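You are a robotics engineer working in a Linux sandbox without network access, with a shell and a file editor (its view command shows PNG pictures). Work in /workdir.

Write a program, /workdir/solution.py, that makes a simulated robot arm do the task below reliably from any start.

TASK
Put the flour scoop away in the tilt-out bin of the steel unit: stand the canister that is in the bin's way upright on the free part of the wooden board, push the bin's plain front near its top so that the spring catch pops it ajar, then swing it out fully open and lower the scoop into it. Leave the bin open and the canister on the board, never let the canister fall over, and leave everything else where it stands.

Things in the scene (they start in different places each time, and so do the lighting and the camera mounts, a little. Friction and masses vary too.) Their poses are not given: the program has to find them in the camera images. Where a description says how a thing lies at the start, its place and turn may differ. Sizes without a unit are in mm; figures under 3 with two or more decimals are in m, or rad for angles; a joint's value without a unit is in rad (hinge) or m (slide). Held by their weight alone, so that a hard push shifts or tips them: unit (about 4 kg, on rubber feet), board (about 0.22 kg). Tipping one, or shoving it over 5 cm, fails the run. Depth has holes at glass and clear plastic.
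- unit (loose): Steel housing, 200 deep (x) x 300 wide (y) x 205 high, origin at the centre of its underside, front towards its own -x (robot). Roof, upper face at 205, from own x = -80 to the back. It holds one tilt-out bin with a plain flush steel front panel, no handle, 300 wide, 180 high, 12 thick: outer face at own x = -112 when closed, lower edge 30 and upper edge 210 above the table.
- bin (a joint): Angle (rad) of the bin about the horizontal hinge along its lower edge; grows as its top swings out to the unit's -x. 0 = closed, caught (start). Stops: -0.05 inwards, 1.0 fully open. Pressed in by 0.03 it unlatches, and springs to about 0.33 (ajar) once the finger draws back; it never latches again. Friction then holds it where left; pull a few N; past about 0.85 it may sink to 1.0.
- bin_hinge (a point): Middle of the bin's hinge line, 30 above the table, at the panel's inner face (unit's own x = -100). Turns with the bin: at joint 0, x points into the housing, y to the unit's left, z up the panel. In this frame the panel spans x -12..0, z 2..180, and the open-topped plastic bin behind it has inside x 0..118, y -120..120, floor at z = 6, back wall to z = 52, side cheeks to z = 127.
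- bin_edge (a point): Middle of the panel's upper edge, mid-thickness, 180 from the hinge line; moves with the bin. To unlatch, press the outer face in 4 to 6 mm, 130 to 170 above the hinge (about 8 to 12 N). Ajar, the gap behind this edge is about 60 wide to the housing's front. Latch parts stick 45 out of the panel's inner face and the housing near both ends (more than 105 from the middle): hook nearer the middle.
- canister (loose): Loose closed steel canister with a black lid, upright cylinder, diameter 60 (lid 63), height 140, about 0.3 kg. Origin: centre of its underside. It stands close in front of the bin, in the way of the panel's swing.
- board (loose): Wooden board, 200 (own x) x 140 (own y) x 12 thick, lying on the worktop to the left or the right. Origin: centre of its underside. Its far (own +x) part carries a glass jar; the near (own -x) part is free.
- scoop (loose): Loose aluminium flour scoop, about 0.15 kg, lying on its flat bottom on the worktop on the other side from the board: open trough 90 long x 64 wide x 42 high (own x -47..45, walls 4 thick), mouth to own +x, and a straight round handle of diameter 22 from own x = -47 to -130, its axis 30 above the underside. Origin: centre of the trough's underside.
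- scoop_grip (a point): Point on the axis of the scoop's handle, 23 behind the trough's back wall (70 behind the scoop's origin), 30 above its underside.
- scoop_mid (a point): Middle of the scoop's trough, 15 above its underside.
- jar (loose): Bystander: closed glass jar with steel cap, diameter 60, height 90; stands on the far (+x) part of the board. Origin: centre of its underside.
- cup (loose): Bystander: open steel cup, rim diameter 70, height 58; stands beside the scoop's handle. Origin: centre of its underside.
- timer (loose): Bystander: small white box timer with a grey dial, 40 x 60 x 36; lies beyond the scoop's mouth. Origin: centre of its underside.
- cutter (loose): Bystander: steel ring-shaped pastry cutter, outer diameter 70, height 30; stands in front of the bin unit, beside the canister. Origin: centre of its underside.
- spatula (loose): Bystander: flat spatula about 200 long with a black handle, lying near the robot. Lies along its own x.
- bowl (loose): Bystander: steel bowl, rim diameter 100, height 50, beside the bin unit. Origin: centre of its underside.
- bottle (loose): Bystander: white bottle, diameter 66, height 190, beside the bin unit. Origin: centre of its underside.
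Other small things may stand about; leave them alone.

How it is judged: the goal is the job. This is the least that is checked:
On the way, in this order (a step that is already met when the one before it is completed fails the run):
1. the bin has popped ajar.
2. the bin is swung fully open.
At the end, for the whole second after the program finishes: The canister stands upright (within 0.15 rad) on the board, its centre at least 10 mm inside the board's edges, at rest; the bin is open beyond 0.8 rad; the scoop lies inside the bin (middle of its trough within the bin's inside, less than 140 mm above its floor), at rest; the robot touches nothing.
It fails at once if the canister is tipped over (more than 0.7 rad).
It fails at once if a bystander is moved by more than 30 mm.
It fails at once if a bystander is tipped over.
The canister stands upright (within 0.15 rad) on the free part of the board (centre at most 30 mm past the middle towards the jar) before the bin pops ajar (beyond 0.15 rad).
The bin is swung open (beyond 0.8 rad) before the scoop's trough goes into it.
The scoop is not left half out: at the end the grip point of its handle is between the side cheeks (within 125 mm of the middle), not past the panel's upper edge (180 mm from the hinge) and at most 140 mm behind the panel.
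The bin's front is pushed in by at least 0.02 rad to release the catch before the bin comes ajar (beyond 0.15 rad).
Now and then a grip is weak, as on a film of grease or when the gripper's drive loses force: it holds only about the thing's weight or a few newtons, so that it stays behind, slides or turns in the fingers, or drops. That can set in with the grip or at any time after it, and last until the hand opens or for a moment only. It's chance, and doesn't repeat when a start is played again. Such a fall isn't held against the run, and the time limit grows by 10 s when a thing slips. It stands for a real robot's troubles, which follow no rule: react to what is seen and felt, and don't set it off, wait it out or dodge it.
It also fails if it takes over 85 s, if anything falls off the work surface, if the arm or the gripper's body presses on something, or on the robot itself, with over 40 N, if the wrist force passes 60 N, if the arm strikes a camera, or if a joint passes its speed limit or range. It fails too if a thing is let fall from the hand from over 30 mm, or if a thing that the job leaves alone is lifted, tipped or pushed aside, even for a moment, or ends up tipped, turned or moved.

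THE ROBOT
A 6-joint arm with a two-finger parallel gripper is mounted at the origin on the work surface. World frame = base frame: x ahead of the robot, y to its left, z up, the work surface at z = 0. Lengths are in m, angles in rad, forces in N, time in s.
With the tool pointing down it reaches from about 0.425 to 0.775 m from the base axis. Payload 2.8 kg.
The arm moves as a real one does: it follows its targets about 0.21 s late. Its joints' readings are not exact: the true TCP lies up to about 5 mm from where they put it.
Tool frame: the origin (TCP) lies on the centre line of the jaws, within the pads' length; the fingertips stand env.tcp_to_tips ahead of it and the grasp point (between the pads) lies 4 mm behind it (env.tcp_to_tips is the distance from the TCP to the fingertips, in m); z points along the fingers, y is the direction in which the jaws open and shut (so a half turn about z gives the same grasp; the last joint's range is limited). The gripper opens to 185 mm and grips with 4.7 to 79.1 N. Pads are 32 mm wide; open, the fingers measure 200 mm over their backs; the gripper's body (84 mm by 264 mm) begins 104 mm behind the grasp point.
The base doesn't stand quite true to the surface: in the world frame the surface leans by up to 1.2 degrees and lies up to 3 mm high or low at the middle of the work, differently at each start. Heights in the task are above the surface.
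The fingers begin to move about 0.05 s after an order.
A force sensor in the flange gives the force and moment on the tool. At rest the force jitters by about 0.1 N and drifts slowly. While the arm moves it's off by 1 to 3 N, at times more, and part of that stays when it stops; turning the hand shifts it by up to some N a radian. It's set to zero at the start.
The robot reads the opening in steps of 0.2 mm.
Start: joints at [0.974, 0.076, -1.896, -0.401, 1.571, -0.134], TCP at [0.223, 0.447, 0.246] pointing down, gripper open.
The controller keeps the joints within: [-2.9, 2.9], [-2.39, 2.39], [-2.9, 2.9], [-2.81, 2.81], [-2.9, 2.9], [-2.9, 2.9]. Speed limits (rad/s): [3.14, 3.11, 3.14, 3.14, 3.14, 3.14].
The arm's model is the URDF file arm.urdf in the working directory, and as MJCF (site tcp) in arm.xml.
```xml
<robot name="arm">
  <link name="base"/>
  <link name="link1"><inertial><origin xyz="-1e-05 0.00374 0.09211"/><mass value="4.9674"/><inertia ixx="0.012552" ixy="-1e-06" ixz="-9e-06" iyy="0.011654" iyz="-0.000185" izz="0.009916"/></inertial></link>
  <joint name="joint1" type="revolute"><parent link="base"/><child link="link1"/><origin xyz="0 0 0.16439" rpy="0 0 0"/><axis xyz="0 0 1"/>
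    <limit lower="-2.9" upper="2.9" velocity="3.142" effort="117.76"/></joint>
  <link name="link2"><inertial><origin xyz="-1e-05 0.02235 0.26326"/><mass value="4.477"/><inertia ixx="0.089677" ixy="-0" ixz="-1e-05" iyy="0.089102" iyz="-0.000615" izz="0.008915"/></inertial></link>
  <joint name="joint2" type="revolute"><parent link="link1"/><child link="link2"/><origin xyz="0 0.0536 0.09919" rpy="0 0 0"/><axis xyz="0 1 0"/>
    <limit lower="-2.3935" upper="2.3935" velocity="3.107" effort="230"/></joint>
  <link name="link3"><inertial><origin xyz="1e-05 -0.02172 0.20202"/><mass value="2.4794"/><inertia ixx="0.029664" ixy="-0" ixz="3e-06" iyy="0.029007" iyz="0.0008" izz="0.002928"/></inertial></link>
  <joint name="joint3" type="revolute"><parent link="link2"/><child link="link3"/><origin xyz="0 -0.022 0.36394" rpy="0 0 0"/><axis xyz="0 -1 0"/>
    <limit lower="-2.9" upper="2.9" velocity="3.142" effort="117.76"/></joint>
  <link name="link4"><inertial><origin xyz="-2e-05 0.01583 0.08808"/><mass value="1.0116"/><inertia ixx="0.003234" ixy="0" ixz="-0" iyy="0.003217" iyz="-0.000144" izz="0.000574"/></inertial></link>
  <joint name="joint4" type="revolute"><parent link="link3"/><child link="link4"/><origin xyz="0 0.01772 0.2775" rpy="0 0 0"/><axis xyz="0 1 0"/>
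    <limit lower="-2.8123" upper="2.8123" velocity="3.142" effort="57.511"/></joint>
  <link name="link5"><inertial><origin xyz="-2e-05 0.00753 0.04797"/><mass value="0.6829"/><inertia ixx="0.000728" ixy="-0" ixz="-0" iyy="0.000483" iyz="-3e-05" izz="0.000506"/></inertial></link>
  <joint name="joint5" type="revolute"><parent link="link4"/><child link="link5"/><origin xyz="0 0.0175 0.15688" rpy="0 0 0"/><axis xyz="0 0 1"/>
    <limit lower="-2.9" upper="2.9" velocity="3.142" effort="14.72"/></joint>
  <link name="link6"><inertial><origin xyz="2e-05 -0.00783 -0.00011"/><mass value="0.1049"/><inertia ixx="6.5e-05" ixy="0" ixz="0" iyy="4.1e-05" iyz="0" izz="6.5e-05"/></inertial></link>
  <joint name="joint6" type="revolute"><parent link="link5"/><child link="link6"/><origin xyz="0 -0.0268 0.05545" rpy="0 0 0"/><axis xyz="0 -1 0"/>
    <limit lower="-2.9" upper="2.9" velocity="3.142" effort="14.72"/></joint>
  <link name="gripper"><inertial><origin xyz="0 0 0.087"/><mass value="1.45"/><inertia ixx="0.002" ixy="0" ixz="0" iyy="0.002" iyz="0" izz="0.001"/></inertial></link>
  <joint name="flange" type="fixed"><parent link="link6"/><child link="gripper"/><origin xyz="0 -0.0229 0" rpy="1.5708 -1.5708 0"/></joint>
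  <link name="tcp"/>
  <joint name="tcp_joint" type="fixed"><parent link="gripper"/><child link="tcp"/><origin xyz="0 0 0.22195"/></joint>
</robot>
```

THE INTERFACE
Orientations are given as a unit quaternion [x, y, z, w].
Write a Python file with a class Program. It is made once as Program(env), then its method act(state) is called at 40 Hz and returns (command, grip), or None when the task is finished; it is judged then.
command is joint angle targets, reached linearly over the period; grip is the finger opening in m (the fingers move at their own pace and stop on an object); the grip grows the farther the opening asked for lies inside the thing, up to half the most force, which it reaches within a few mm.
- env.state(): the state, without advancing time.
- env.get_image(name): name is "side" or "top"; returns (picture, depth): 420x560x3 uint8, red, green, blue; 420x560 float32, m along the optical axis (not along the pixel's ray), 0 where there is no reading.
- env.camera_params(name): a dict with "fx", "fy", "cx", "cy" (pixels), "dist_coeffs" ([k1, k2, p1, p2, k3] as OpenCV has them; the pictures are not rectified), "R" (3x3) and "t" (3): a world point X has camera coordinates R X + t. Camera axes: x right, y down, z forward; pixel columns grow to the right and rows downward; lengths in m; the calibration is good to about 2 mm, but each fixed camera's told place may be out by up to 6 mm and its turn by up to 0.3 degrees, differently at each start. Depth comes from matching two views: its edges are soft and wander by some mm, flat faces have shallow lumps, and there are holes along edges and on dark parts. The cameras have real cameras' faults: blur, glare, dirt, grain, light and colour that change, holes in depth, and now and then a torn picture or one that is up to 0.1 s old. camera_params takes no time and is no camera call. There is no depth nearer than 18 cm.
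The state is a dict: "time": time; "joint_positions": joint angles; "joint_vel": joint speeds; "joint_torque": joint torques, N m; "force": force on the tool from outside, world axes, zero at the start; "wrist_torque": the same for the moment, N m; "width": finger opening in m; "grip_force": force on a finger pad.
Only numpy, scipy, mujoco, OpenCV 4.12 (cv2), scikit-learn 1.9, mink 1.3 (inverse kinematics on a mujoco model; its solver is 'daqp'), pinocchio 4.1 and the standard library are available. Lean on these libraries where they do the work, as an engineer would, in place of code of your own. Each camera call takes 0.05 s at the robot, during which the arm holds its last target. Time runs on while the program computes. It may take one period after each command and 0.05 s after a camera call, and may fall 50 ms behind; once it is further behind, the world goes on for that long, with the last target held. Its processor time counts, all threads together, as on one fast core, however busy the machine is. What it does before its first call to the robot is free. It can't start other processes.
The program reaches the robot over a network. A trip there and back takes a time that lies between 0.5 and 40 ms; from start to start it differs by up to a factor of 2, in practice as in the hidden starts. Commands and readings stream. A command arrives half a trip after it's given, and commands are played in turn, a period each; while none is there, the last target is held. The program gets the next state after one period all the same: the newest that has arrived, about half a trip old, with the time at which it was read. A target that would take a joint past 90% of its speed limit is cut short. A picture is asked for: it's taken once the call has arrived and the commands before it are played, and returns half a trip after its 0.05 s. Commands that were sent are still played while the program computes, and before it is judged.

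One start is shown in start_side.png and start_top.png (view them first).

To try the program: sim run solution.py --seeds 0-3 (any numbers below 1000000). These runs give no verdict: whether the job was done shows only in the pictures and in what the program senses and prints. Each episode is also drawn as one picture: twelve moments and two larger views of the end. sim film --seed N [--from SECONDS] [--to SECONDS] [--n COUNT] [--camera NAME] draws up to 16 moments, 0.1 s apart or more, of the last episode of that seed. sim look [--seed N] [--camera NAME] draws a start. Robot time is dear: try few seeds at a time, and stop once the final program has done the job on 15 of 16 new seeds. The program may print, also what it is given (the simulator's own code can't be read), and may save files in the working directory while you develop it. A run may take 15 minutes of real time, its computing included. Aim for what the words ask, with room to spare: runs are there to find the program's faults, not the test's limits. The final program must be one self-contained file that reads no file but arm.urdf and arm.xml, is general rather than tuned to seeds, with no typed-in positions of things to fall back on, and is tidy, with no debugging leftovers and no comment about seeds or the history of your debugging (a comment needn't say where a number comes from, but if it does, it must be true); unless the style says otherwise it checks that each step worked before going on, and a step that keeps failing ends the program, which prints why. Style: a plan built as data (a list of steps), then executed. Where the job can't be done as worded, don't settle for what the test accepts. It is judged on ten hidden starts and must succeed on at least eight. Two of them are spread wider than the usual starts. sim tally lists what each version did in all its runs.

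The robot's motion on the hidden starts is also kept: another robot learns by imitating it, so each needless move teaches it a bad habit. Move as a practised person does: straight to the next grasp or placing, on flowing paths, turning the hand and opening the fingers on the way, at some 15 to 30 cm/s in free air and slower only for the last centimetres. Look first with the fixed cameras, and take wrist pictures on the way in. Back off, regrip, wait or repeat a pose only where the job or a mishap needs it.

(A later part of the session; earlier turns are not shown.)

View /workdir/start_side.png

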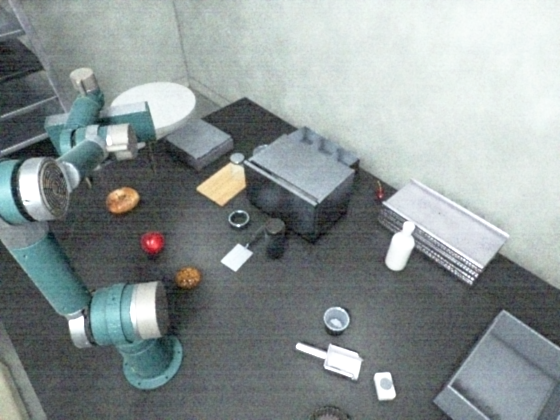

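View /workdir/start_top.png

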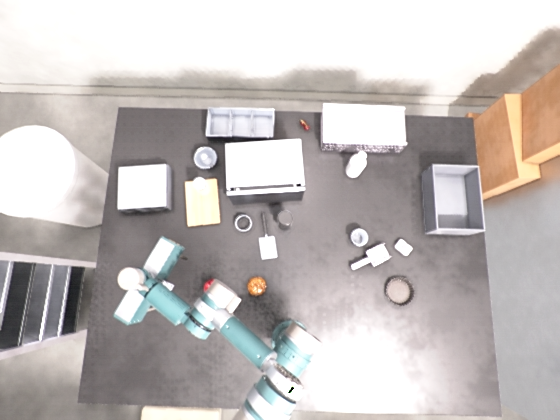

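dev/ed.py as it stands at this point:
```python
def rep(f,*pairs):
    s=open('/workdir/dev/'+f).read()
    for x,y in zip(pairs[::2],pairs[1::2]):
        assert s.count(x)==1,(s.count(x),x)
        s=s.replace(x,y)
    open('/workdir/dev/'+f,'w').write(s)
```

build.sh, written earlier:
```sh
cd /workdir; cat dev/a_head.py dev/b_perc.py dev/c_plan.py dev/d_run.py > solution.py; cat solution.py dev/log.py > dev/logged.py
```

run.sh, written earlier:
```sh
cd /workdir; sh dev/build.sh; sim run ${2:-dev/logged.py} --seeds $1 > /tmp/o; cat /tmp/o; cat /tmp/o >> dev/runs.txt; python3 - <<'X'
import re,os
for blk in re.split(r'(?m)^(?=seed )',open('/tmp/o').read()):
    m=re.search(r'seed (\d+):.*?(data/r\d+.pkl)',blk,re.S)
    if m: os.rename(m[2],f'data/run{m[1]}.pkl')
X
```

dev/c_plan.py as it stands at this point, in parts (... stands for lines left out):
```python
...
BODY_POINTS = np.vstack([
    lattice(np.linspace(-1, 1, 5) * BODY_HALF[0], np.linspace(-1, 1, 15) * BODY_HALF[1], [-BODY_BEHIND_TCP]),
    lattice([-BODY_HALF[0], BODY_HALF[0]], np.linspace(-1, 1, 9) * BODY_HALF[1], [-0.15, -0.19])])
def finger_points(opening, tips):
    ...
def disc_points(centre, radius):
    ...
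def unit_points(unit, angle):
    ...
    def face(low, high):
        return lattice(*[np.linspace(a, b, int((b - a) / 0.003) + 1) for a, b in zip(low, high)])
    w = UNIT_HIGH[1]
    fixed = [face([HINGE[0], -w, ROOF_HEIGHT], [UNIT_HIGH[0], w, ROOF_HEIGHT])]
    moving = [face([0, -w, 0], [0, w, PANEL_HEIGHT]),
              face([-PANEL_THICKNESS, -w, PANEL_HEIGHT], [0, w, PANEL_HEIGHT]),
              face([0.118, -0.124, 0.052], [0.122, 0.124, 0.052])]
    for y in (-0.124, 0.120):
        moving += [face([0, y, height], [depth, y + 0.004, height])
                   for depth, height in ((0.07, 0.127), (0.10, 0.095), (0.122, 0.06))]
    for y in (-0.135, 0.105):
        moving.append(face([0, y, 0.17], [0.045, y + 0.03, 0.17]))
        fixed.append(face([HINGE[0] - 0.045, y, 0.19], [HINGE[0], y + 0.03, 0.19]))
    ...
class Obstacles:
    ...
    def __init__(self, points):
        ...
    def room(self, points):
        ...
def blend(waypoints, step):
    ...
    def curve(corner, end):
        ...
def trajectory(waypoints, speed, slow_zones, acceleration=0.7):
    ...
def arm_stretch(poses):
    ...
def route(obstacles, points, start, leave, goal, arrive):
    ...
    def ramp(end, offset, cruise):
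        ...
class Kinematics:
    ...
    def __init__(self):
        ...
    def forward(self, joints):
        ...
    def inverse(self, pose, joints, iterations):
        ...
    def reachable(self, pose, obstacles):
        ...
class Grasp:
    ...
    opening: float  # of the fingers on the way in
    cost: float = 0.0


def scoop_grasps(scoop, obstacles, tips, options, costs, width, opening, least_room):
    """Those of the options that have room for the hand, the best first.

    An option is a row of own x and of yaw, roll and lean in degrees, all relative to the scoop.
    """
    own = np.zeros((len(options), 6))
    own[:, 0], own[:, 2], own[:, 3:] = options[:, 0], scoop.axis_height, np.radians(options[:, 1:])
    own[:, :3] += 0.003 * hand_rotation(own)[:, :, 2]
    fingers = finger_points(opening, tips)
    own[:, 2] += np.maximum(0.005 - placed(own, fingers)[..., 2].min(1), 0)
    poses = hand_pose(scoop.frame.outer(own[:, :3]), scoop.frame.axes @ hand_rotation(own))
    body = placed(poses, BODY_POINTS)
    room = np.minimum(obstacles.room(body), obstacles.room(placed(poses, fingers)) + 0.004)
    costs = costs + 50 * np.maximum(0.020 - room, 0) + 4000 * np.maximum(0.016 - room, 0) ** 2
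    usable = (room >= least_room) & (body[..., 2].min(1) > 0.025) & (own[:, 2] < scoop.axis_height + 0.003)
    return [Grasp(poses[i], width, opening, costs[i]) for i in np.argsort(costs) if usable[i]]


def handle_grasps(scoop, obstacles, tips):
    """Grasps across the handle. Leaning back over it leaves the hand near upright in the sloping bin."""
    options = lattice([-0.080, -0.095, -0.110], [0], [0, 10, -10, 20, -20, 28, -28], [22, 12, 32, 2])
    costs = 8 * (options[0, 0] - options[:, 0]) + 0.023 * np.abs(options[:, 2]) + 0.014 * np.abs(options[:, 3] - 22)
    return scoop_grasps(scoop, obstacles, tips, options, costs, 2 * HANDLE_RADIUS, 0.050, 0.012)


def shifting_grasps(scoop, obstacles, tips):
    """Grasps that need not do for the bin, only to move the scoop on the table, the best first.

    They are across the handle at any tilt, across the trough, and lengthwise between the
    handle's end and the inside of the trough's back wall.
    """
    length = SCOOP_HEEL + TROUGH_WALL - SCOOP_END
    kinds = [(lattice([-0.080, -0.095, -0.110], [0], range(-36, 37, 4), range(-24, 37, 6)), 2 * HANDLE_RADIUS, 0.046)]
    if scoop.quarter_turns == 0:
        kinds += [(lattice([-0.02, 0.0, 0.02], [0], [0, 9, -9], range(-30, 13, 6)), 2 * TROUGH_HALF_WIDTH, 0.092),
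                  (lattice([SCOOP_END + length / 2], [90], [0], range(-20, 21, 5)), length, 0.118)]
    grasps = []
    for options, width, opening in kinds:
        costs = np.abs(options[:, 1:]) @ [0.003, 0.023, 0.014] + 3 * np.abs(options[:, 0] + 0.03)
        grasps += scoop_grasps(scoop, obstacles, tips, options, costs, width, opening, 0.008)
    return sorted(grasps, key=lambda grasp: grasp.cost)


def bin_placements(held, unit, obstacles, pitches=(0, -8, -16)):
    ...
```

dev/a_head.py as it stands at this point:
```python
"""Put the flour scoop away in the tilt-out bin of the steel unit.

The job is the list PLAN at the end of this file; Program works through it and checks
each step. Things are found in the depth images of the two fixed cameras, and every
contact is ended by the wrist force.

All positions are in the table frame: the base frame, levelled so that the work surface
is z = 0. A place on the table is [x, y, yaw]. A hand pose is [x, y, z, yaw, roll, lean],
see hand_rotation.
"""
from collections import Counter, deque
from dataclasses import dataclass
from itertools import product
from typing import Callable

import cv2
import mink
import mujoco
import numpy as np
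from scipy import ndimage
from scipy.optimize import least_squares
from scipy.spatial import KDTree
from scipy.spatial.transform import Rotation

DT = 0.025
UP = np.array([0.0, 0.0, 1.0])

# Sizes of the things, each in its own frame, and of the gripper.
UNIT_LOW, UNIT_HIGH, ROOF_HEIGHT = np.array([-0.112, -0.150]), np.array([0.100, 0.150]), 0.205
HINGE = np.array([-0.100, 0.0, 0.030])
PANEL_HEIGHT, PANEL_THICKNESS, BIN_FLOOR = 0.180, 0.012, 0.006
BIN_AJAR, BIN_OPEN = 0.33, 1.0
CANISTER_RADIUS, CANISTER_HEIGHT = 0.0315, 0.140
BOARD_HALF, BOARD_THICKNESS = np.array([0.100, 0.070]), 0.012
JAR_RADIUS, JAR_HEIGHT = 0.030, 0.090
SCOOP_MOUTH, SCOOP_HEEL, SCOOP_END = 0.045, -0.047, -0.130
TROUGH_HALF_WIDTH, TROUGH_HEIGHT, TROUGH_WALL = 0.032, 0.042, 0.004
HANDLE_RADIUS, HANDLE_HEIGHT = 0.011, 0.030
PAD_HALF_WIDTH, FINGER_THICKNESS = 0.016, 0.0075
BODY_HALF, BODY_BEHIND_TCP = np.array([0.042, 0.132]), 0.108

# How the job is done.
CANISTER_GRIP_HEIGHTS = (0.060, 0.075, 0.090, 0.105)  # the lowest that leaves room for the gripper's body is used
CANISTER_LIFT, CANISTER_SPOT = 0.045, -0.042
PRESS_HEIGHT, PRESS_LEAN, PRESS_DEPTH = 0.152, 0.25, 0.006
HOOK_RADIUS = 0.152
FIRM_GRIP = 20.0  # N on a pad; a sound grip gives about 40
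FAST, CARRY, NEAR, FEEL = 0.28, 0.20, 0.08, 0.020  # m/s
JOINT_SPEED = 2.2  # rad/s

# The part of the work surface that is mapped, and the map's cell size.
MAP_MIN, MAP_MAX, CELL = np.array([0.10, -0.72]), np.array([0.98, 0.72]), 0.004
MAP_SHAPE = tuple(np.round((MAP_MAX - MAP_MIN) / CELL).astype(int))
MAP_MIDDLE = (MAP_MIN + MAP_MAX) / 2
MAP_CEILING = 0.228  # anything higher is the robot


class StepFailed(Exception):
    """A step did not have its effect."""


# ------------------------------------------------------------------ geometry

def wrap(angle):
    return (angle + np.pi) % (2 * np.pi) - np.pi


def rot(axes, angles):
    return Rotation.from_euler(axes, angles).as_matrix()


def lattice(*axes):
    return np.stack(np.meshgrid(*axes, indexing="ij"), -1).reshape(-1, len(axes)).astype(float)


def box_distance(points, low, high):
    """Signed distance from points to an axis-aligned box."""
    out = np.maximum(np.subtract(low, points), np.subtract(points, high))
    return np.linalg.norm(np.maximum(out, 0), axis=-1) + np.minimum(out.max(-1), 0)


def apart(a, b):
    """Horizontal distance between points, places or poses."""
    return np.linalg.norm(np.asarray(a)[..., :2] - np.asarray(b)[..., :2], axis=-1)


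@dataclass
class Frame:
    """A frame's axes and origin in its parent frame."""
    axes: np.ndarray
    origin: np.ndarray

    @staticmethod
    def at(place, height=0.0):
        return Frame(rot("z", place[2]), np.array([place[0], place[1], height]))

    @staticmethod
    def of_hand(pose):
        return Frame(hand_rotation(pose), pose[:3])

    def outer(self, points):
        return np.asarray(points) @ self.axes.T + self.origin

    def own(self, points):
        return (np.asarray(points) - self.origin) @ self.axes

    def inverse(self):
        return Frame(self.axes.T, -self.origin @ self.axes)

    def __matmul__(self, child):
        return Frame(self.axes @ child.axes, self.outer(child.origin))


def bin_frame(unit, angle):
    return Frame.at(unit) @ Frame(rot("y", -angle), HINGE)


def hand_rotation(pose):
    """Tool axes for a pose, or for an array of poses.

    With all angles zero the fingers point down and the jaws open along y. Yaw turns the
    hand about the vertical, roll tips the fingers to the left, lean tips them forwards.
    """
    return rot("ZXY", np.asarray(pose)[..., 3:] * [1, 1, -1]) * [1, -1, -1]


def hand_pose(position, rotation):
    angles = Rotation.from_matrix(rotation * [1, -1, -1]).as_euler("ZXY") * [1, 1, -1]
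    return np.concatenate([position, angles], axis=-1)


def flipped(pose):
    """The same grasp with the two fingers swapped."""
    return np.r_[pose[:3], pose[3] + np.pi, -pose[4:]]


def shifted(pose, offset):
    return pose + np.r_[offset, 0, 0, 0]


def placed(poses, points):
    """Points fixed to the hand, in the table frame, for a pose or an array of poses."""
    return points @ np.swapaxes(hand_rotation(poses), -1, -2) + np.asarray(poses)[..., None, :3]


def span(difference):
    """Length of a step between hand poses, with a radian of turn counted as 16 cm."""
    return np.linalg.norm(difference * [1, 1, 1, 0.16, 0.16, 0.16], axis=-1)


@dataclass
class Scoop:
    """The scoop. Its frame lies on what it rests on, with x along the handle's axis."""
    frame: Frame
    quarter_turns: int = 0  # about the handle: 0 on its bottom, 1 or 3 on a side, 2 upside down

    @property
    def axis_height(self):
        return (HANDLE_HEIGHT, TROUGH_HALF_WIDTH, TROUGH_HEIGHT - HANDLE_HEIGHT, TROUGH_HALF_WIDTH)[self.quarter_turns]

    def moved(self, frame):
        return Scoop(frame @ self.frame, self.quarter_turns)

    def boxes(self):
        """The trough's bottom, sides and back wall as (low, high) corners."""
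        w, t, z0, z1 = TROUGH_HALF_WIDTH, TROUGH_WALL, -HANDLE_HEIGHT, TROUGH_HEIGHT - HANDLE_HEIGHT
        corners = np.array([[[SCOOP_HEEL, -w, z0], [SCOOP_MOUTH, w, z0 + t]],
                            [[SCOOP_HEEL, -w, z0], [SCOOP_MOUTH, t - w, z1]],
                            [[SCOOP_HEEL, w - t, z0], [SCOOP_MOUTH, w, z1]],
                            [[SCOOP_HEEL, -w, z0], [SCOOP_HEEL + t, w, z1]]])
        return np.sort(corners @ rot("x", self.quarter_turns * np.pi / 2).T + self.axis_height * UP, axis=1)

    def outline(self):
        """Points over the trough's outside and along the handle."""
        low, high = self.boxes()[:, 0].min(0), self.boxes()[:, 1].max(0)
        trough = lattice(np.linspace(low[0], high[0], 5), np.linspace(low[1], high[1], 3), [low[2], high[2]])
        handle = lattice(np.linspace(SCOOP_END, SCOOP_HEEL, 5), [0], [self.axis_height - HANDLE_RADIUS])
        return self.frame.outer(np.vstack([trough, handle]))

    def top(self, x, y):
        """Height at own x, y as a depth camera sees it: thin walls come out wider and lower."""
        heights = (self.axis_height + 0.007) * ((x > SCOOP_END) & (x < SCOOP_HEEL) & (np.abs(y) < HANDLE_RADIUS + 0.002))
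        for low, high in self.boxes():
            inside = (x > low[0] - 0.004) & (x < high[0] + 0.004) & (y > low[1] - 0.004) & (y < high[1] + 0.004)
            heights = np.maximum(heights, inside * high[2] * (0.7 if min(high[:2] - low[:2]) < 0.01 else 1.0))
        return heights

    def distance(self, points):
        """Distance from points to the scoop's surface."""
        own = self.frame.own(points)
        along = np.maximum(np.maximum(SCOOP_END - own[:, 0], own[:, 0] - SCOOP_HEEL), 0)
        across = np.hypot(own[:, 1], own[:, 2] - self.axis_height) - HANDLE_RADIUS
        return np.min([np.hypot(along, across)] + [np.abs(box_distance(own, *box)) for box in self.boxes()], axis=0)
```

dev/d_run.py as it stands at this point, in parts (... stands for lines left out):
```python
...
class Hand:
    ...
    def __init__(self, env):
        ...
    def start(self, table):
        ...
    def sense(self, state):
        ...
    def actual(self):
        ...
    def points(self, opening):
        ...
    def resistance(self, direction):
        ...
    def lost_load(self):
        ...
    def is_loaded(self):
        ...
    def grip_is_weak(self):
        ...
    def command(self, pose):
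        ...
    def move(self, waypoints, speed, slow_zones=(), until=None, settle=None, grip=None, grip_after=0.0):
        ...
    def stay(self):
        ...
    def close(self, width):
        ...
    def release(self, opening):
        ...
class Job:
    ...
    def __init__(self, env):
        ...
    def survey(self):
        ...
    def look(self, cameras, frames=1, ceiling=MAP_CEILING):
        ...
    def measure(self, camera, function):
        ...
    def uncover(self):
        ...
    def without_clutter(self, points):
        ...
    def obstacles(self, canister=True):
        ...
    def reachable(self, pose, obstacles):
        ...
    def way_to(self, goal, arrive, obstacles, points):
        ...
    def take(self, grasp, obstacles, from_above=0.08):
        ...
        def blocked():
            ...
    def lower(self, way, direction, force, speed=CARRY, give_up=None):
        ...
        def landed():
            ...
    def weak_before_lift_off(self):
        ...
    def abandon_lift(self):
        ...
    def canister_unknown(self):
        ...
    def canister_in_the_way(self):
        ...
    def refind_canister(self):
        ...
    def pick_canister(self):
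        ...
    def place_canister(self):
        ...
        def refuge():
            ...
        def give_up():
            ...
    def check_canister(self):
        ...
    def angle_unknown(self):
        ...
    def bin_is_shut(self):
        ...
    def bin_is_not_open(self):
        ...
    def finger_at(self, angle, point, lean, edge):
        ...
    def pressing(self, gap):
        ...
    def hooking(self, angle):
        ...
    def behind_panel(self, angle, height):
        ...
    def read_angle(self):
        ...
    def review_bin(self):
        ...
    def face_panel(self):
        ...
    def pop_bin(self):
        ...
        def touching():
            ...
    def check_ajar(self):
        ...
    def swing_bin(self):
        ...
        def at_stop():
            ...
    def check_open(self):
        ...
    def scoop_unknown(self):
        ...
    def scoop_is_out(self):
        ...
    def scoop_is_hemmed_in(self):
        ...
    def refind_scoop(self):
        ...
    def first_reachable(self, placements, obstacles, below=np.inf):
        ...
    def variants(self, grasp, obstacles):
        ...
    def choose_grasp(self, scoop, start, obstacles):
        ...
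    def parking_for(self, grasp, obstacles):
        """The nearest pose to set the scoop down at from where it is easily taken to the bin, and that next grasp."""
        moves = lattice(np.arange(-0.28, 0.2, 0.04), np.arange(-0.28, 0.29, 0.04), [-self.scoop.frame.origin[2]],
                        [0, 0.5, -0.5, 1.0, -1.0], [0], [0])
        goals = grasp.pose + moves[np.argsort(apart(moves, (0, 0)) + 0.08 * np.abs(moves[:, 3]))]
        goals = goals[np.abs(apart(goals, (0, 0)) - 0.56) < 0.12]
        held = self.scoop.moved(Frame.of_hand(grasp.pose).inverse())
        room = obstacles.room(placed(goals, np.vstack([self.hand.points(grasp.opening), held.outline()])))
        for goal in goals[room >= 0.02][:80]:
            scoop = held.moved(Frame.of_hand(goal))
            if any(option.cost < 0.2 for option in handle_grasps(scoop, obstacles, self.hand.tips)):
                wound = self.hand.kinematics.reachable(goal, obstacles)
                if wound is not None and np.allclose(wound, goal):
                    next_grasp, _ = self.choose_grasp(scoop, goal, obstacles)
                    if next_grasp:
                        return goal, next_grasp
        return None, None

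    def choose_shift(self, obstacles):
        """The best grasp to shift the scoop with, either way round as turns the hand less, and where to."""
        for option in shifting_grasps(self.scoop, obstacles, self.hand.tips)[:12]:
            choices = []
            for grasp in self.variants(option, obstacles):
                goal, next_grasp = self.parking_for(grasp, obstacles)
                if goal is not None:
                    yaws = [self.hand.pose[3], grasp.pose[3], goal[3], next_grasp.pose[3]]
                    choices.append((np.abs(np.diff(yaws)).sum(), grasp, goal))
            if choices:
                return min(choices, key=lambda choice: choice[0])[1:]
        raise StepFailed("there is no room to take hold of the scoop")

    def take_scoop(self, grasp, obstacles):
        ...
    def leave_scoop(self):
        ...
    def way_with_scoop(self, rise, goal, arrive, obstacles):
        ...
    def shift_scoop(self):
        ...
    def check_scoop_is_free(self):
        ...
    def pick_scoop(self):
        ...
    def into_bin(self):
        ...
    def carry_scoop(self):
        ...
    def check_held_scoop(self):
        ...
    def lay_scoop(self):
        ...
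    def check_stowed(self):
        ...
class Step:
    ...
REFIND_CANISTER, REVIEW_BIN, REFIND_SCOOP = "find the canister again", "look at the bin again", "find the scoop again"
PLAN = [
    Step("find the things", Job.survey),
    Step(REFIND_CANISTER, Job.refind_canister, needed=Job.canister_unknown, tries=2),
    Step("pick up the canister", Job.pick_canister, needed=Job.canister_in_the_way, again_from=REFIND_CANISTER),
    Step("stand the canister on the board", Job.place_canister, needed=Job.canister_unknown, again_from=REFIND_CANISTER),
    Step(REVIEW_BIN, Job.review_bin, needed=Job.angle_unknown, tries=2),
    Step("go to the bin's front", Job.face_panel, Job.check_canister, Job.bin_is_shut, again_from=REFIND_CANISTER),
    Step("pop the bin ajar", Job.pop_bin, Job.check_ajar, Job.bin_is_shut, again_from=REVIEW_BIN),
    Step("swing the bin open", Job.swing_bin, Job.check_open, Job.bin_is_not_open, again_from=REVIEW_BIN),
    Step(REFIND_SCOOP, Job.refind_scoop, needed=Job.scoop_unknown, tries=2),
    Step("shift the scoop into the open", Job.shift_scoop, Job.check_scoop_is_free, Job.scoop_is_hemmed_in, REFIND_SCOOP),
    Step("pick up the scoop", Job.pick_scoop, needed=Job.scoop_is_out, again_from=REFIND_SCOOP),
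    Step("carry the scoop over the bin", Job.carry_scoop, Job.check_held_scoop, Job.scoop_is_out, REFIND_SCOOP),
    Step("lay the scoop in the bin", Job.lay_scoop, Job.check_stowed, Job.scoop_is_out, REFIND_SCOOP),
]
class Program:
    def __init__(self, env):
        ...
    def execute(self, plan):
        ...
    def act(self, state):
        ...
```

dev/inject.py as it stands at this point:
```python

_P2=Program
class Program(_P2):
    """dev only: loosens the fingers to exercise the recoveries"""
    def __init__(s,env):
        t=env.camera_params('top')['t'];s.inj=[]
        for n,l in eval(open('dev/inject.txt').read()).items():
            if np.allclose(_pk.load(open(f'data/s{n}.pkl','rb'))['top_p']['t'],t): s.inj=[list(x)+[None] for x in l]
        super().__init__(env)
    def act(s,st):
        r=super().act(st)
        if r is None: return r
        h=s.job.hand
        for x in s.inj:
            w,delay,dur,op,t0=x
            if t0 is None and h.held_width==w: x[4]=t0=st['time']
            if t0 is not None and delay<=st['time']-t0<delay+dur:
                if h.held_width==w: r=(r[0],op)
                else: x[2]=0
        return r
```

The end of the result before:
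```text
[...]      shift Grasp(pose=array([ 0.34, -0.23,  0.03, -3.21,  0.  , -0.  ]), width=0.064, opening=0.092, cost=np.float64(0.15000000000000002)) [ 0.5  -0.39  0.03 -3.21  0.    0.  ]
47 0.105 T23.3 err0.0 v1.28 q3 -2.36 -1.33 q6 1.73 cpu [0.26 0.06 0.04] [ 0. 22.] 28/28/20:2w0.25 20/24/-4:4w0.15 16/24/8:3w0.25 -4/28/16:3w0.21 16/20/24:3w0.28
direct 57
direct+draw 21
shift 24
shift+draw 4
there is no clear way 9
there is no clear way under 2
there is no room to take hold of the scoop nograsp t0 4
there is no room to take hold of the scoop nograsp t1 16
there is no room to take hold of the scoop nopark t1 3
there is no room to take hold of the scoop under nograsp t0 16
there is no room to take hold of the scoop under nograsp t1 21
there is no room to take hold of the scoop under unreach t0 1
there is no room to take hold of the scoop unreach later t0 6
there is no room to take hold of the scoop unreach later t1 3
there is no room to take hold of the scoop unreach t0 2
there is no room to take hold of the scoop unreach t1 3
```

```bash
cd /workdir; python3 - <<'E'
import sys;sys.path.insert(0,'dev')
from ed import rep
rep('c_plan.py','face([HINGE[0] - 0.045, y, 0.19]','face([HINGE[0] - min(0.045, 0.16 * max(angle, 0)), y, 0.19]',
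'''    An option is a row of own x and of yaw, roll and lean in degrees, all relative to the scoop.
    """
    own = np.zeros((len(options), 6))
    own[:, 0], own[:, 2], own[:, 3:] = options[:, 0], scoop.axis_height, np.radians(options[:, 1:])
''','''    An option is a hand pose in the scoop's frame, with its angles in degrees.
    """
    own = np.c_[options[:, :3], np.radians(options[:, 3:])]
''','(own[:, 2] < scoop.axis_height + 0.003)','(own[:, 2] < options[:, 2] + 0.003)',
'''    options = lattice([-0.080, -0.095, -0.110], [0], [0, 10, -10, 20, -20, 28, -28], [22, 12, 32, 2])
    costs = 8 * (options[0, 0] - options[:, 0]) + 0.023 * np.abs(options[:, 2]) + 0.014 * np.abs(options[:, 3] - 22)
''','''    options = lattice(HANDLE_GRIPS, [0], [scoop.axis_height], [0], [0, 10, -10, 20, -20, 28, -28], [22, 12, 32, 2])
    costs = np.abs(options - options[0]) @ [8, 0, 0, 0, 0.023, 0.014]
''','''    kinds = [(lattice([-0.080, -0.095, -0.110], [0], range(-36, 37, 4), range(-24, 37, 6)), 2 * HANDLE_RADIUS, 0.046)]
    if scoop.quarter_turns == 0:
        kinds += [(lattice([-0.02, 0.0, 0.02], [0], [0, 9, -9], range(-30, 13, 6)), 2 * TROUGH_HALF_WIDTH, 0.092),
                  (lattice([SCOOP_END + length / 2], [90], [0], range(-20, 21, 5)), length, 0.118)]
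''','''    low, high = scoop.trough()
    axis = [0], [scoop.axis_height]
    kinds = [(lattice(HANDLE_GRIPS, *axis, [0], range(-36, 37, 4), range(-24, 49, 6)), 2 * HANDLE_RADIUS, 0.046),
             (lattice([-0.02, 0.0, 0.02], [(low[1] + high[1]) / 2], [high[2] - 0.012], [0], [0, 9, -9], range(-42, 19, 6)),
              high[1] - low[1], high[1] - low[1] + 0.028)]
    if scoop.quarter_turns == 0:
        kinds.append((lattice([SCOOP_END + length / 2], *axis, [90], [0], range(-20, 21, 5)), length, length + 0.03))
''','np.abs(options[:, 1:]) @','np.abs(options[:, 3:]) @')
rep('a_head.py','HOOK_RADIUS = 0.152','HOOK_RADIUS = 0.152\nHANDLE_GRIPS = (-0.080, -0.095, -0.110)',
'''    def outline(self):
        """Points over the trough's outside and along the handle."""
        low, high = self.boxes()[:, 0].min(0), self.boxes()[:, 1].max(0)
''','''    def trough(self):
        """The trough's low and high corner."""
        boxes = self.boxes()
        return boxes[:, 0].min(0), boxes[:, 1].max(0)

    def outline(self):
        """Points over the trough's outside and along the handle."""
        low, high = self.trough()
''')
rep('d_run.py','self.hand.tips)[:12]','self.hand.tips)[:100]')
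rep('t_drop.py','gs[:12]','gs[:100]')
E
sh dev/build.sh; export OMP_NUM_THREADS=1 OPENBLAS_NUM_THREADS=1; python3 dev/t_plan.py | cut -c1-170; python3 dev/t_drop.py
```

```text
0 0.06 T23.6 err0.0 v1.69 q3 -2.16 -0.73 q6 2.68 cpu [0.26 0.1  0.05] [-10.  22.] 28/16/20:2w0.24 28/20/-4:3w0.11 12/12/8:3w0.23 -4/20/28:3w0.21 28/20/24:3w0.29
1 0.06 T22.7 err0.0 v1.14 q3 -2.30 -1.32 q6 1.49 cpu [0.25 0.08 0.05] [-10.   2.] 28/20/20:2w0.24 12/28/-4:3w0.13 12/12/8:3w0.23 -4/24/20:3w0.25 20/28/24:3w0.33
2 0.06 T21.4 err0.0 v1.32 q3 -2.44 -1.62 q6 0.59 cpu [0.25 0.03 0.02] [ 0. 22.] 28/20/20:2w0.24 28/28/-4:3w0.11 12/16/8:3w0.23 -4/20/28:4w0.18 28/24/24:3w0.28
3 0.06 T21.7 err0.0 v1.42 q3 -2.51 -1.67 q6 0.52 cpu [0.25 0.09 0.04] [-28.  22.] 28/20/24:2w0.25 12/28/-4:4w0.15 12/16/4:3w0.25 -4/16/12:3w0.23 20/20/24:2w0.30
4 0.06 T21.1 err0.0 v1.32 q3 -2.35 -1.69 q6 0.72 cpu [0.25 0.04 0.04] [-28.  22.] 28/16/20:2w0.25 28/28/-4:3w0.13 12/12/8:4w0.21 -4/24/24:3w0.21 24/24/24:3w0.31
5 0.06 T23.1 err0.0 v1.42 q3 -2.31 -1.05 q6 2.31 cpu [0.25 0.07 0.06] [ 0. 22.] 28/20/20:2w0.24 28/20/-4:3w0.11 12/16/4:3w0.23 -4/24/28:3w0.23 28/28/24:3w0.33
6 0.06 T20.9 err0.0 v2.19 q3 -2.64 -1.30 q6 0.47 cpu [0.26 0.05 0.03] [-10.  12.] 28/20/24:2w0.24 28/20/-4:4w0.13 12/16/8:3w0.25 -4/20/16:3w0.18 16/16/24:2w0.30
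7 0.06 T22.6 err0.0 v1.32 q3 -2.53 -1.52 q6 0.98 cpu [0.25 0.05 0.03] [ 0. 22.] 28/20/20:2w0.24 28/28/-4:3w0.13 12/12/8:3w0.23 -4/28/20:4w0.17 24/24/24:2w0.28
8 0.06 T23.0 err0.0 v1.33 q3 -2.42 -1.46 q6 2.12 cpu [0.26 0.06 0.04] [ 0. 12.] 28/16/20:2w0.24 8/20/-4:3w0.12 12/16/4:4w0.21 -4/24/24:3w0.23 24/24/28:3w0.28
9 0.06 T22.9 err0.0 v1.53 q3 -2.48 -1.72 q6 0.79 cpu [0.27 0.05 0.04] [ 0. 22.] 28/16/20:2w0.25 12/28/-4:3w0.13 12/16/8:4w0.23 -4/28/28:3w0.21 24/16/24:3w0.28
10 0.06 T22.7 err0.0 v1.05 q3 -2.41 -1.58 q6 1.79 cpu [0.27 0.03 0.03] [-10.  22.] 28/20/24:2w0.24 12/28/-4:3w0.13 12/12/4:3w0.23 -4/20/20:4w0.18 20/24/24:3w0.29
11 0.06 T21.6 err0.0 v1.97 q3 -2.66 -1.89 q6 0.83 cpu [0.27 0.08 0.08] [ 0. 22.] 28/16/20:2w0.25 28/20/-4:3w0.11 12/16/8:4w0.21 -4/28/28:3w0.21 28/24/24:3w0.28
12 0.06 T22.1 err0.0 v1.61 q3 -2.12 -0.67 q6 2.64 cpu [0.27 0.1  0.03] [  0. -22.] 28/20/20:2w0.25 28/28/-4:3w0.12 12/12/4:3w0.23 -4/28/28:3w0.21 24/24/28:3w0.29
13 0.06 T21.8 err0.0 v2.11 q3 -2.69 -1.51 q6 0.65 cpu [0.26 0.14 0.1 ] [-10.  22.] 28/20/20:2w0.24 12/20/-4:4w0.11 12/12/8:4w0.23 -4/28/20:3w0.21 20/28/24:2w0.30
14 0.06 T27.2 err0.0 v1.30 q3 -2.32 -0.62 q6 2.53 cpu [0.26 0.13 0.04] [ 0. 22.] 28/20/20:2w0.25 28/20/-4:3w0.11 12/12/8:3w0.23 -4/24/12:4w0.25 12/28/20:3w0.11 20/16/24:3
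     shift Grasp(pose=array([ 0.62, -0.23,  0.03, -3.09, -0.63, -0.  ]), width=0.022, opening=0.046, cost=np.float64(1.4420000000000002)) [ 0.46 -0.31  0.03 -3.09 -0.63  
15 0.06 T23.3 err0.0 v1.37 q3 -2.27 -0.94 q6 2.35 cpu [0.26 0.08 0.06] [ 0. 12.] 28/20/20:2w0.24 28/28/-4:3w0.13 12/16/4:4w0.21 -4/20/16:3w0.23 16/24/28:3w0.28
16 0.06 T21.5 err0.0 v1.27 q3 -2.58 -1.77 q6 0.88 cpu [0.27 0.04 0.03] [ 0. 22.] 28/16/20:2w0.25 12/24/-4:4w0.11 12/16/8:4w0.21 -4/24/28:4w0.17 28/20/24:3w0.28
17 0.06 T22.5 err0.0 v1.08 q3 -2.45 -1.54 q6 1.11 cpu [0.26 0.04 0.04] [ 0. 22.] 28/16/20:2w0.24 28/20/-4:3w0.11 12/12/8:3w0.23 -4/28/28:4w0.18 28/16/24:3w0.28
18 0.06 T23.5 err0.0 v2.09 q3 -2.47 -0.61 q6 2.70 cpu [0.26 0.07 0.06] [ 20. -22.] 28/20/20:2w0.25 28/28/-4:3w0.13 12/12/4:3w0.23 -4/24/16:3w0.25 16/20/24:3w0.29
19 0.06 T23.2 err0.0 v1.23 q3 -2.30 -1.37 q6 2.19 cpu [0.25 0.09 0.04] [-20.  22.] 28/20/20:2w0.24 28/24/-4:4w0.11 12/12/4:3w0.23 -4/24/28:3w0.23 28/16/24:3w0.29
20 0.06 T29.7 err0.0 v1.85 q3 -2.45 -1.15 q6 2.75 cpu [0.26 0.12 0.04] [ -0. -22.] 28/20/20:2w0.25 28/20/-4:3w0.11 12/16/8:4w0.21 -4/20/24:4w0.21 24/28/20:3w0.11 8/28/28:
     shift Grasp(pose=array([ 0.61, -0.41,  0.03,  1.28, -0.  ,  0.  ]), width=0.08700000000000001, opening=0.117, cost=np.float64(0.4395)) [ 0.41 -0.45  0.03  0.78  0.  
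21 0.06 T22.5 err0.0 v1.16 q3 -2.36 -1.73 q6 1.30 cpu [0.27 0.05 0.04] [ 0. 22.] 28/20/20:2w0.24 28/99/-4:3w0.11 12/16/8:4w0.23 -4/28/28:3w0.21 24/20/24:3w0.28
22 0.06 T22.0 err0.0 v1.18 q3 -2.30 -1.66 q6 0.70 cpu [0.26 0.06 0.04] [ 0. 22.] 28/20/24:2w0.25 28/20/-4:3w0.11 12/12/8:3w0.23 -4/24/28:3w0.23 28/24/24:3w0.28
23 0.06 T23.1 err0.0 v1.47 q3 -2.54 -0.68 q6 2.68 cpu [0.26 0.11 0.04] [ -0. -22.] 28/20/20:2w0.25 28/20/-4:3w0.13 12/16/8:4w0.23 -4/24/28:3w0.23 28/24/28:3w0.29
24 0.06 T22.1 err0.0 v1.30 q3 -2.37 -1.41 q6 1.82 cpu [0.26 0.07 0.06] [ 0. 22.] 28/16/20:2w0.25 28/20/-4:3w0.11 12/12/8:3w0.23 -4/28/24:3w0.25 24/20/24:3w0.28
25 0.06 T22.4 err0.0 v1.51 q3 -2.23 -1.37 q6 2.34 cpu [0.25 0.05 0.04] [ 0. 22.] 28/20/20:2w0.25 24/24/-4:3w0.11 12/12/4:3w0.23 -4/20/28:4w0.18 28/20/24:2w0.28
26 0.06 T22.9 err0.0 v1.41 q3 -2.51 -1.39 q6 1.65 cpu [0.27 0.07 0.07] [ 0. 22.] 28/20/20:2w0.25 12/28/-4:3w0.13 12/12/4:3w0.23 -4/28/28:3w0.25 28/28/24:3w0.33
27 0.06 T22.2 err0.0 v1.23 q3 -2.43 -1.49 q6 1.12 cpu [0.26 0.06 0.05] [0. 2.] 28/16/20:2w0.25 16/24/-4:3w0.11 12/12/8:3w0.23 -4/16/24:4w0.17 24/24/20:2w0.28
28 0.06 T23.4 err0.0 v1.65 q3 -2.31 -1.02 q6 2.75 cpu [0.26 0.11 0.04] [ -0. -22.] 28/20/20:2w0.25 28/28/-4:3w0.13 12/12/8:3w0.23 -4/24/28:3w0.23 28/20/28:3w0.29
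29 0.06 T22.9 err0.0 v1.12 q3 -2.28 -1.31 q6 1.68 cpu [0.27 0.05 0.04] [0. 2.] 28/20/20:2w0.26 28/20/-4:4w0.13 12/16/8:4w0.23 -4/28/20:3w0.21 20/20/20:3w0.28
30 0.06 T22.6 err0.0 v1.27 q3 -2.39 -1.46 q6 0.56 cpu [0.26 0.04 0.04] [ 0. 22.] 28/20/20:2w0.26 20/20/-4:3w0.13 12/16/8:4w0.23 -4/28/28:3w0.21 24/20/24:3w0.28
31 0.06 T23.6 err0.0 v1.35 q3 -2.46 -1.64 q6 1.36 cpu [0.26 0.06 0.05] [ 0. 22.] 28/16/20:2w0.25 28/28/-4:3w0.13 12/16/8:4w0.23 -4/24/28:3w0.23 28/28/24:3w0.33
32 0.06 T22.6 err0.0 v1.22 q3 -2.18 -1.55 q6 1.94 cpu [0.26 0.05 0.04] [ 0. 22.] 28/20/20:2w0.24 28/20/-4:3w0.11 12/12/8:3w0.23 -4/20/28:3w0.21 28/24/24:3w0.28
33 0.06 T22.0 err3.5 v2.17 q3 -2.60 -1.63 q6 0.64 cpu [0.26 0.06 0.04] [-28.  22.] 28/16/20:2w0.24 28/20/-4:4w0.12 12/16/8:4w0.21 -4/24/20:3w0.21 20/20/24:3w0.29
34 0.06 T27.6 err3.6 v2.04 q3 -2.34 -0.73 q6 0.92 cpu [0.25 0.09 0.05] [ 0. 22.] 28/20/20:2w0.25 20/28/-4:3w0.13 12/12/8:3w0.23 -4/28/12:3w0.25 12/24/28:3w0.11 28/28/28:3
     shift Grasp(pose=array([ 0.6 ,  0.41,  0.03,  0.77, -0.16, -0.21]), width=np.float64(0.064), opening=np.float64(0.092), cost=np.float64(0.9890000000000001)) [ 0.4   
35 0.06 T23.1 err0.0 v1.12 q3 -2.19 -1.55 q6 2.00 cpu [0.26 0.05 0.04] [-0. 22.] 28/20/20:2w0.24 28/28/-4:3w0.12 12/12/8:3w0.23 -4/28/28:3w0.21 28/20/24:3w0.28
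36 0.06 T21.2 err0.0 v1.68 q3 -2.47 -1.61 q6 0.54 cpu [0.25 0.04 0.04] [ 0. 22.] 28/16/20:2w0.24 28/20/-4:3w0.13 12/16/8:4w0.21 -4/20/20:4w0.18 20/24/24:3w0.30
37 0.06 T22.6 err0.0 v1.11 q3 -2.40 -1.47 q6 1.31 cpu [0.25 0.04 0.04] [ 0. 22.] 28/20/20:2w0.25 24/24/-4:3w0.11 12/16/8:4w0.23 -4/20/28:4w0.18 28/20/24:3w0.28
38 0.06 T22.3 err0.0 v1.16 q3 -2.20 -1.43 q6 2.75 cpu [0.26 0.12 0.03] [ -0. -22.] 28/16/20:2w0.25 28/16/-4:3w0.11 12/12/8:4w0.21 -4/20/28:4w0.18 28/24/28:2w0.29
39 0.06 T29.2 err0.0 v1.92 q3 -2.45 -1.00 q6 2.46 cpu [0.26 0.12 0.05] [ 0. 22.] 28/20/20:2w0.24 8/20/-4:3w0.11 12/12/8:3w0.23 -4/24/28:4w0.25 24/28/24:3w0.11 28/28/28:3w
     shift Grasp(pose=array([ 0.65, -0.27,  0.03, -1.6 ,  0.  , -0.26]), width=0.08700000000000001, opening=0.117, cost=np.float64(0.6495)) [ 0.45 -0.39  0.03 -1.6   0.  
40 0.06 T22.0 err0.0 v1.29 q3 -2.44 -1.81 q6 1.12 cpu [0.25 0.07 0.07] [ 0. 22.] 28/20/20:2w0.24 24/20/-4:3w0.11 12/12/8:3w0.23 -4/24/16:3w0.25 16/16/24:3w0.28
41 0.06 T21.5 err0.0 v1.79 q3 -2.54 -1.78 q6 2.37 cpu [0.25 0.04 0.03] [ 0. 22.] 28/20/16:2w0.25 16/28/-4:3w0.13 12/12/4:3w0.23 -4/20/28:4w0.18 28/24/24:3w0.28
42 0.06 T28.0 err0.0 v1.29 q3 -2.29 -0.98 q6 2.22 cpu [0.25 0.11 0.04] [ 0. 12.] 28/20/24:2w0.24 28/28/-4:3w0.13 12/12/8:4w0.21 -4/28/16:3w0.23 28/24/20:3w0.11 4/99/16:3w
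     shift Grasp(pose=array([ 0.51, -0.29,  0.03, -2.38,  0.  , -0.  ]), width=np.float64(0.064), opening=np.float64(0.092), cost=np.float64(0.09)) [ 0.51 -0.45  0.03 -2.
43 0.06 T22.6 err0.0 v1.31 q3 -2.44 -1.63 q6 0.77 cpu [0.25 0.05 0.04] [ 0. 22.] 28/20/20:2w0.25 24/20/-4:3w0.13 12/12/8:4w0.23 -4/28/28:3w0.21 28/16/24:3w0.28
44 0.105 T22.3 err0.0 v1.50 q3 -2.47 -1.52 q6 2.21 cpu [0.25 0.05 0.04] [ 0. 22.] 28/28/20:2w0.26 28/24/-4:4w0.17 0/12/8:3w0.25 -4/20/24:3w0.21 24/24/24:3w0.28
45 0.06 T21.9 err0.0 v1.28 q3 -2.47 -1.76 q6 0.94 cpu [0.25 0.05 0.03] [ 0. 22.] 28/20/20:2w0.24 28/28/-4:3w0.13 12/16/8:4w0.21 -4/16/28:3w0.21 28/20/24:3w0.28
46 0.06 T28.9 err0.0 v1.84 q3 -2.60 -0.95 q6 2.58 cpu [0.25 0.08 0.04] [ 0. 12.] 28/20/24:2w0.25 28/28/-4:3w0.13 12/12/8:3w0.23 -4/20/28:4w0.18 16/20/28:4w0.11 28/99/24:3
     shift Grasp(pose=array([ 0.34, -0.23,  0.03, -3.21,  0.  , -0.  ]), width=np.float64(0.064), opening=np.float64(0.092), cost=np.float64(0.15000000000000002)) [ 0.5  
47 0.06 T23.5 err0.0 v1.29 q3 -2.42 -1.36 q6 1.73 cpu [0.24 0.05 0.05] [ 0. 22.] 28/20/24:2w0.25 28/20/-4:3w0.13 12/16/8:3w0.25 -4/28/16:3w0.21 16/20/24:3w0.28
slow there is no room to take hold of the scoop under nopark t1 5.314343447999999
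slow there is no room to take hold of the scoop under nopark t1 8.502300408999998
slow there is no room to take hold of the scoop nopark t1 7.049563032000002
slow there is no room to take hold of the scoop nopark t1 3.3494349149999962
slow there is no room to take hold of the scoop nopark t1 3.4195107399999998
direct 57
direct+draw 21
shift 28
shift+draw 9
there is no clear way 9
there is no clear way under 2
there is no room to take hold of the scoop nograsp t0 3
there is no room to take hold of the scoop nograsp t1 11
there is no room to take hold of the scoop nopark t1 5
there is no room to take hold of the scoop under nograsp t0 16
there is no room to take hold of the scoop under nograsp t1 18
there is no room to take hold of the scoop under nopark t1 2
there is no room to take hold of the scoop under unreach t0 1
there is no room to take hold of the scoop unreach later t0 5
there is no room to take hold of the scoop unreach t0 2
there is no room to take hold of the scoop unreach t1 3
```

```bash
cd /workdir; python3 - <<'E'
import sys;sys.path.insert(0,'dev')
from ed import rep
rep('d_run.py','option.cost < 0.2 for','option.cost < (0.45 if scoop.quarter_turns else 0.2) for')
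rep('inject.py','''        r=super().act(st)
''','''        if getattr(s,'hide',0) and s.job.hand.held_width: st=dict(st,grip_force=39.5)
        r=super().act(st)
''','if h.held_width==w: r=(r[0],op)','if h.held_width==w: r=(r[0],abs(op));s.hide=s.job.hand.hide=op<0')
rep('inject.py','        super().__init__(env)','''        super().__init__(env)
        h=s.job.hand;weak=h.grip_is_weak;h.hide=False;h.grip_is_weak=lambda:weak() and not h.hide''','else: x[2]=0','else: x[2]=0;s.hide=h.hide=False')
E
cat > dev/inject.txt <<'E'
{7:[(0.060,1.0,5,0.0601),(0.022,1.0,0.17,0.0220)], 9:[(0.060,0.9,0.35,0.062),(0.022,1.0,0.3,0.0219)], 24:[(0.060,0.0,5,-0.0602),(0.022,1.4,0.22,0.0220)]}
E
sh dev/build.sh; cat dev/logged.py dev/inject.py > dev/x.py; sh dev/run.sh 7,9,24 dev/x.py
```

```text
seed 7: ran (37.86 s, 0.61 s of it while the program computed)
  peaks (forces smoothed over 0.04 s; joint_speed as a share of its limit): {'wrist_N': 11.81, 'joint_speed': 0.6}
  printed:
    0.05 find the things
    0.05 pick up the canister
    4.33 stand the canister on the board
    standing 52 17
    landed False 0.012157216763795338
    Failed to stand the canister on the board: the grip did not hold on the way. Trying again.
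    8.02 pick up the canister
    8.79 stand the canister on the board
    standing 28 44
    landed True 0.00029614843176786754
    11.93 go to the bin's front
    15.03 pop the bin ajar
    panel 0.0045930201142543306
    angle 0.35507815383367
    17.89 swing the bin open
    stop True 0.0026492784005047185
    angle 0.9837662728658366
    20.11 pick up the scoop
    grasp Grasp(pose=array([ 0.3239,  0.3944,  0.0272, -0.1019,  0.    ,  0.384 ]), width=0.022, opening=0.05, cost=np.float64(0.0)) [ 0.5388  0.0725  0.1274 -0.1608  0.     -0.1868]
    23.26 carry the scoop over the bin
    Failed to carry the scoop over the bin: it slipped out of the fingers. Trying again.
    24.58 find the scoop again
    contents 0 0
    match -inf None
    match 0.7765397 (array([0.4049, 0.3103, 0.    ]), 0)
    match -inf None
    27.21 pick up the scoop
    grasp Grasp(pose=array([0.3269, 0.2959, 0.0271, 0.1825, 0.    , 0.2094]), width=0.022, opening=0.05, cost=np.float64(0.14)) [ 0.5383  0.0726  0.1275 -0.1608  0.     -0.3614]
    30.82 carry the scoop over the bin
    Failed to carry the scoop over the bin: the grip was weak. Trying again.
    31.18 pick up the scoop
    grasp Grasp(pose=array([0.3269, 0.2959, 0.0271, 0.1825, 0.    , 0.2094]), width=0.022, opening=0.05, cost=np.float64(0.14)) [ 0.5383  0.0726  0.1275 -0.1608 -0.     -0.3614]
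    31.50 carry the scoop over the bin
    held 163 1 110.0 116.0
    33.61 lay the scoop in the bin
    landed True 0.000995454632020027
    contents 222 0
    Done: the canister is on the board and the scoop lies in the open bin.
    data/r1799222956057727518.pkl
seed 9: stopped at 6.14 s: the force at the wrist passed 60 N (6.14 s, 0.29 s of it while the program computed)
  peaks (forces smoothed over 0.04 s; joint_speed as a share of its limit): {'wrist_N': 60.1, 'joint_speed': 0.32}
  printed:
    0.04 find the things
    0.04 pick up the canister
    4.56 stand the canister on the board
    standing 47 18
seed 24: ran (11.47 s, 0.31 s of it while the program computed)
  peaks (forces smoothed over 0.04 s; joint_speed as a share of its limit): {'wrist_N': 10.86, 'joint_speed': 0.32}
  printed:
    0.07 find the things
    0.07 pick up the canister
    4.51 stand the canister on the board
    standing 26 2
    landed True -0.0008865988946309619
    Failed to stand the canister on the board: the grip did not hold on the way. Trying again.
    6.67 pick up the canister
    7.09 stand the canister on the board
    Failed to stand the canister on the board: the grip was weak. Trying again.
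    7.57 pick up the canister
    7.99 stand the canister on the board
    standing 32 0
    landed True -0.0007864123172452858
    Stopped: could not stand the canister on the board: the grip did not hold on the way.
    data/r1799222956796829197.pkl
seed 7 drawn, picture: /workdir/pics/film_67_7.png
seed 9 drawn, picture: /workdir/pics/film_67_9.png
seed 24 drawn, picture: /workdir/pics/film_67_24.png
3 run
```

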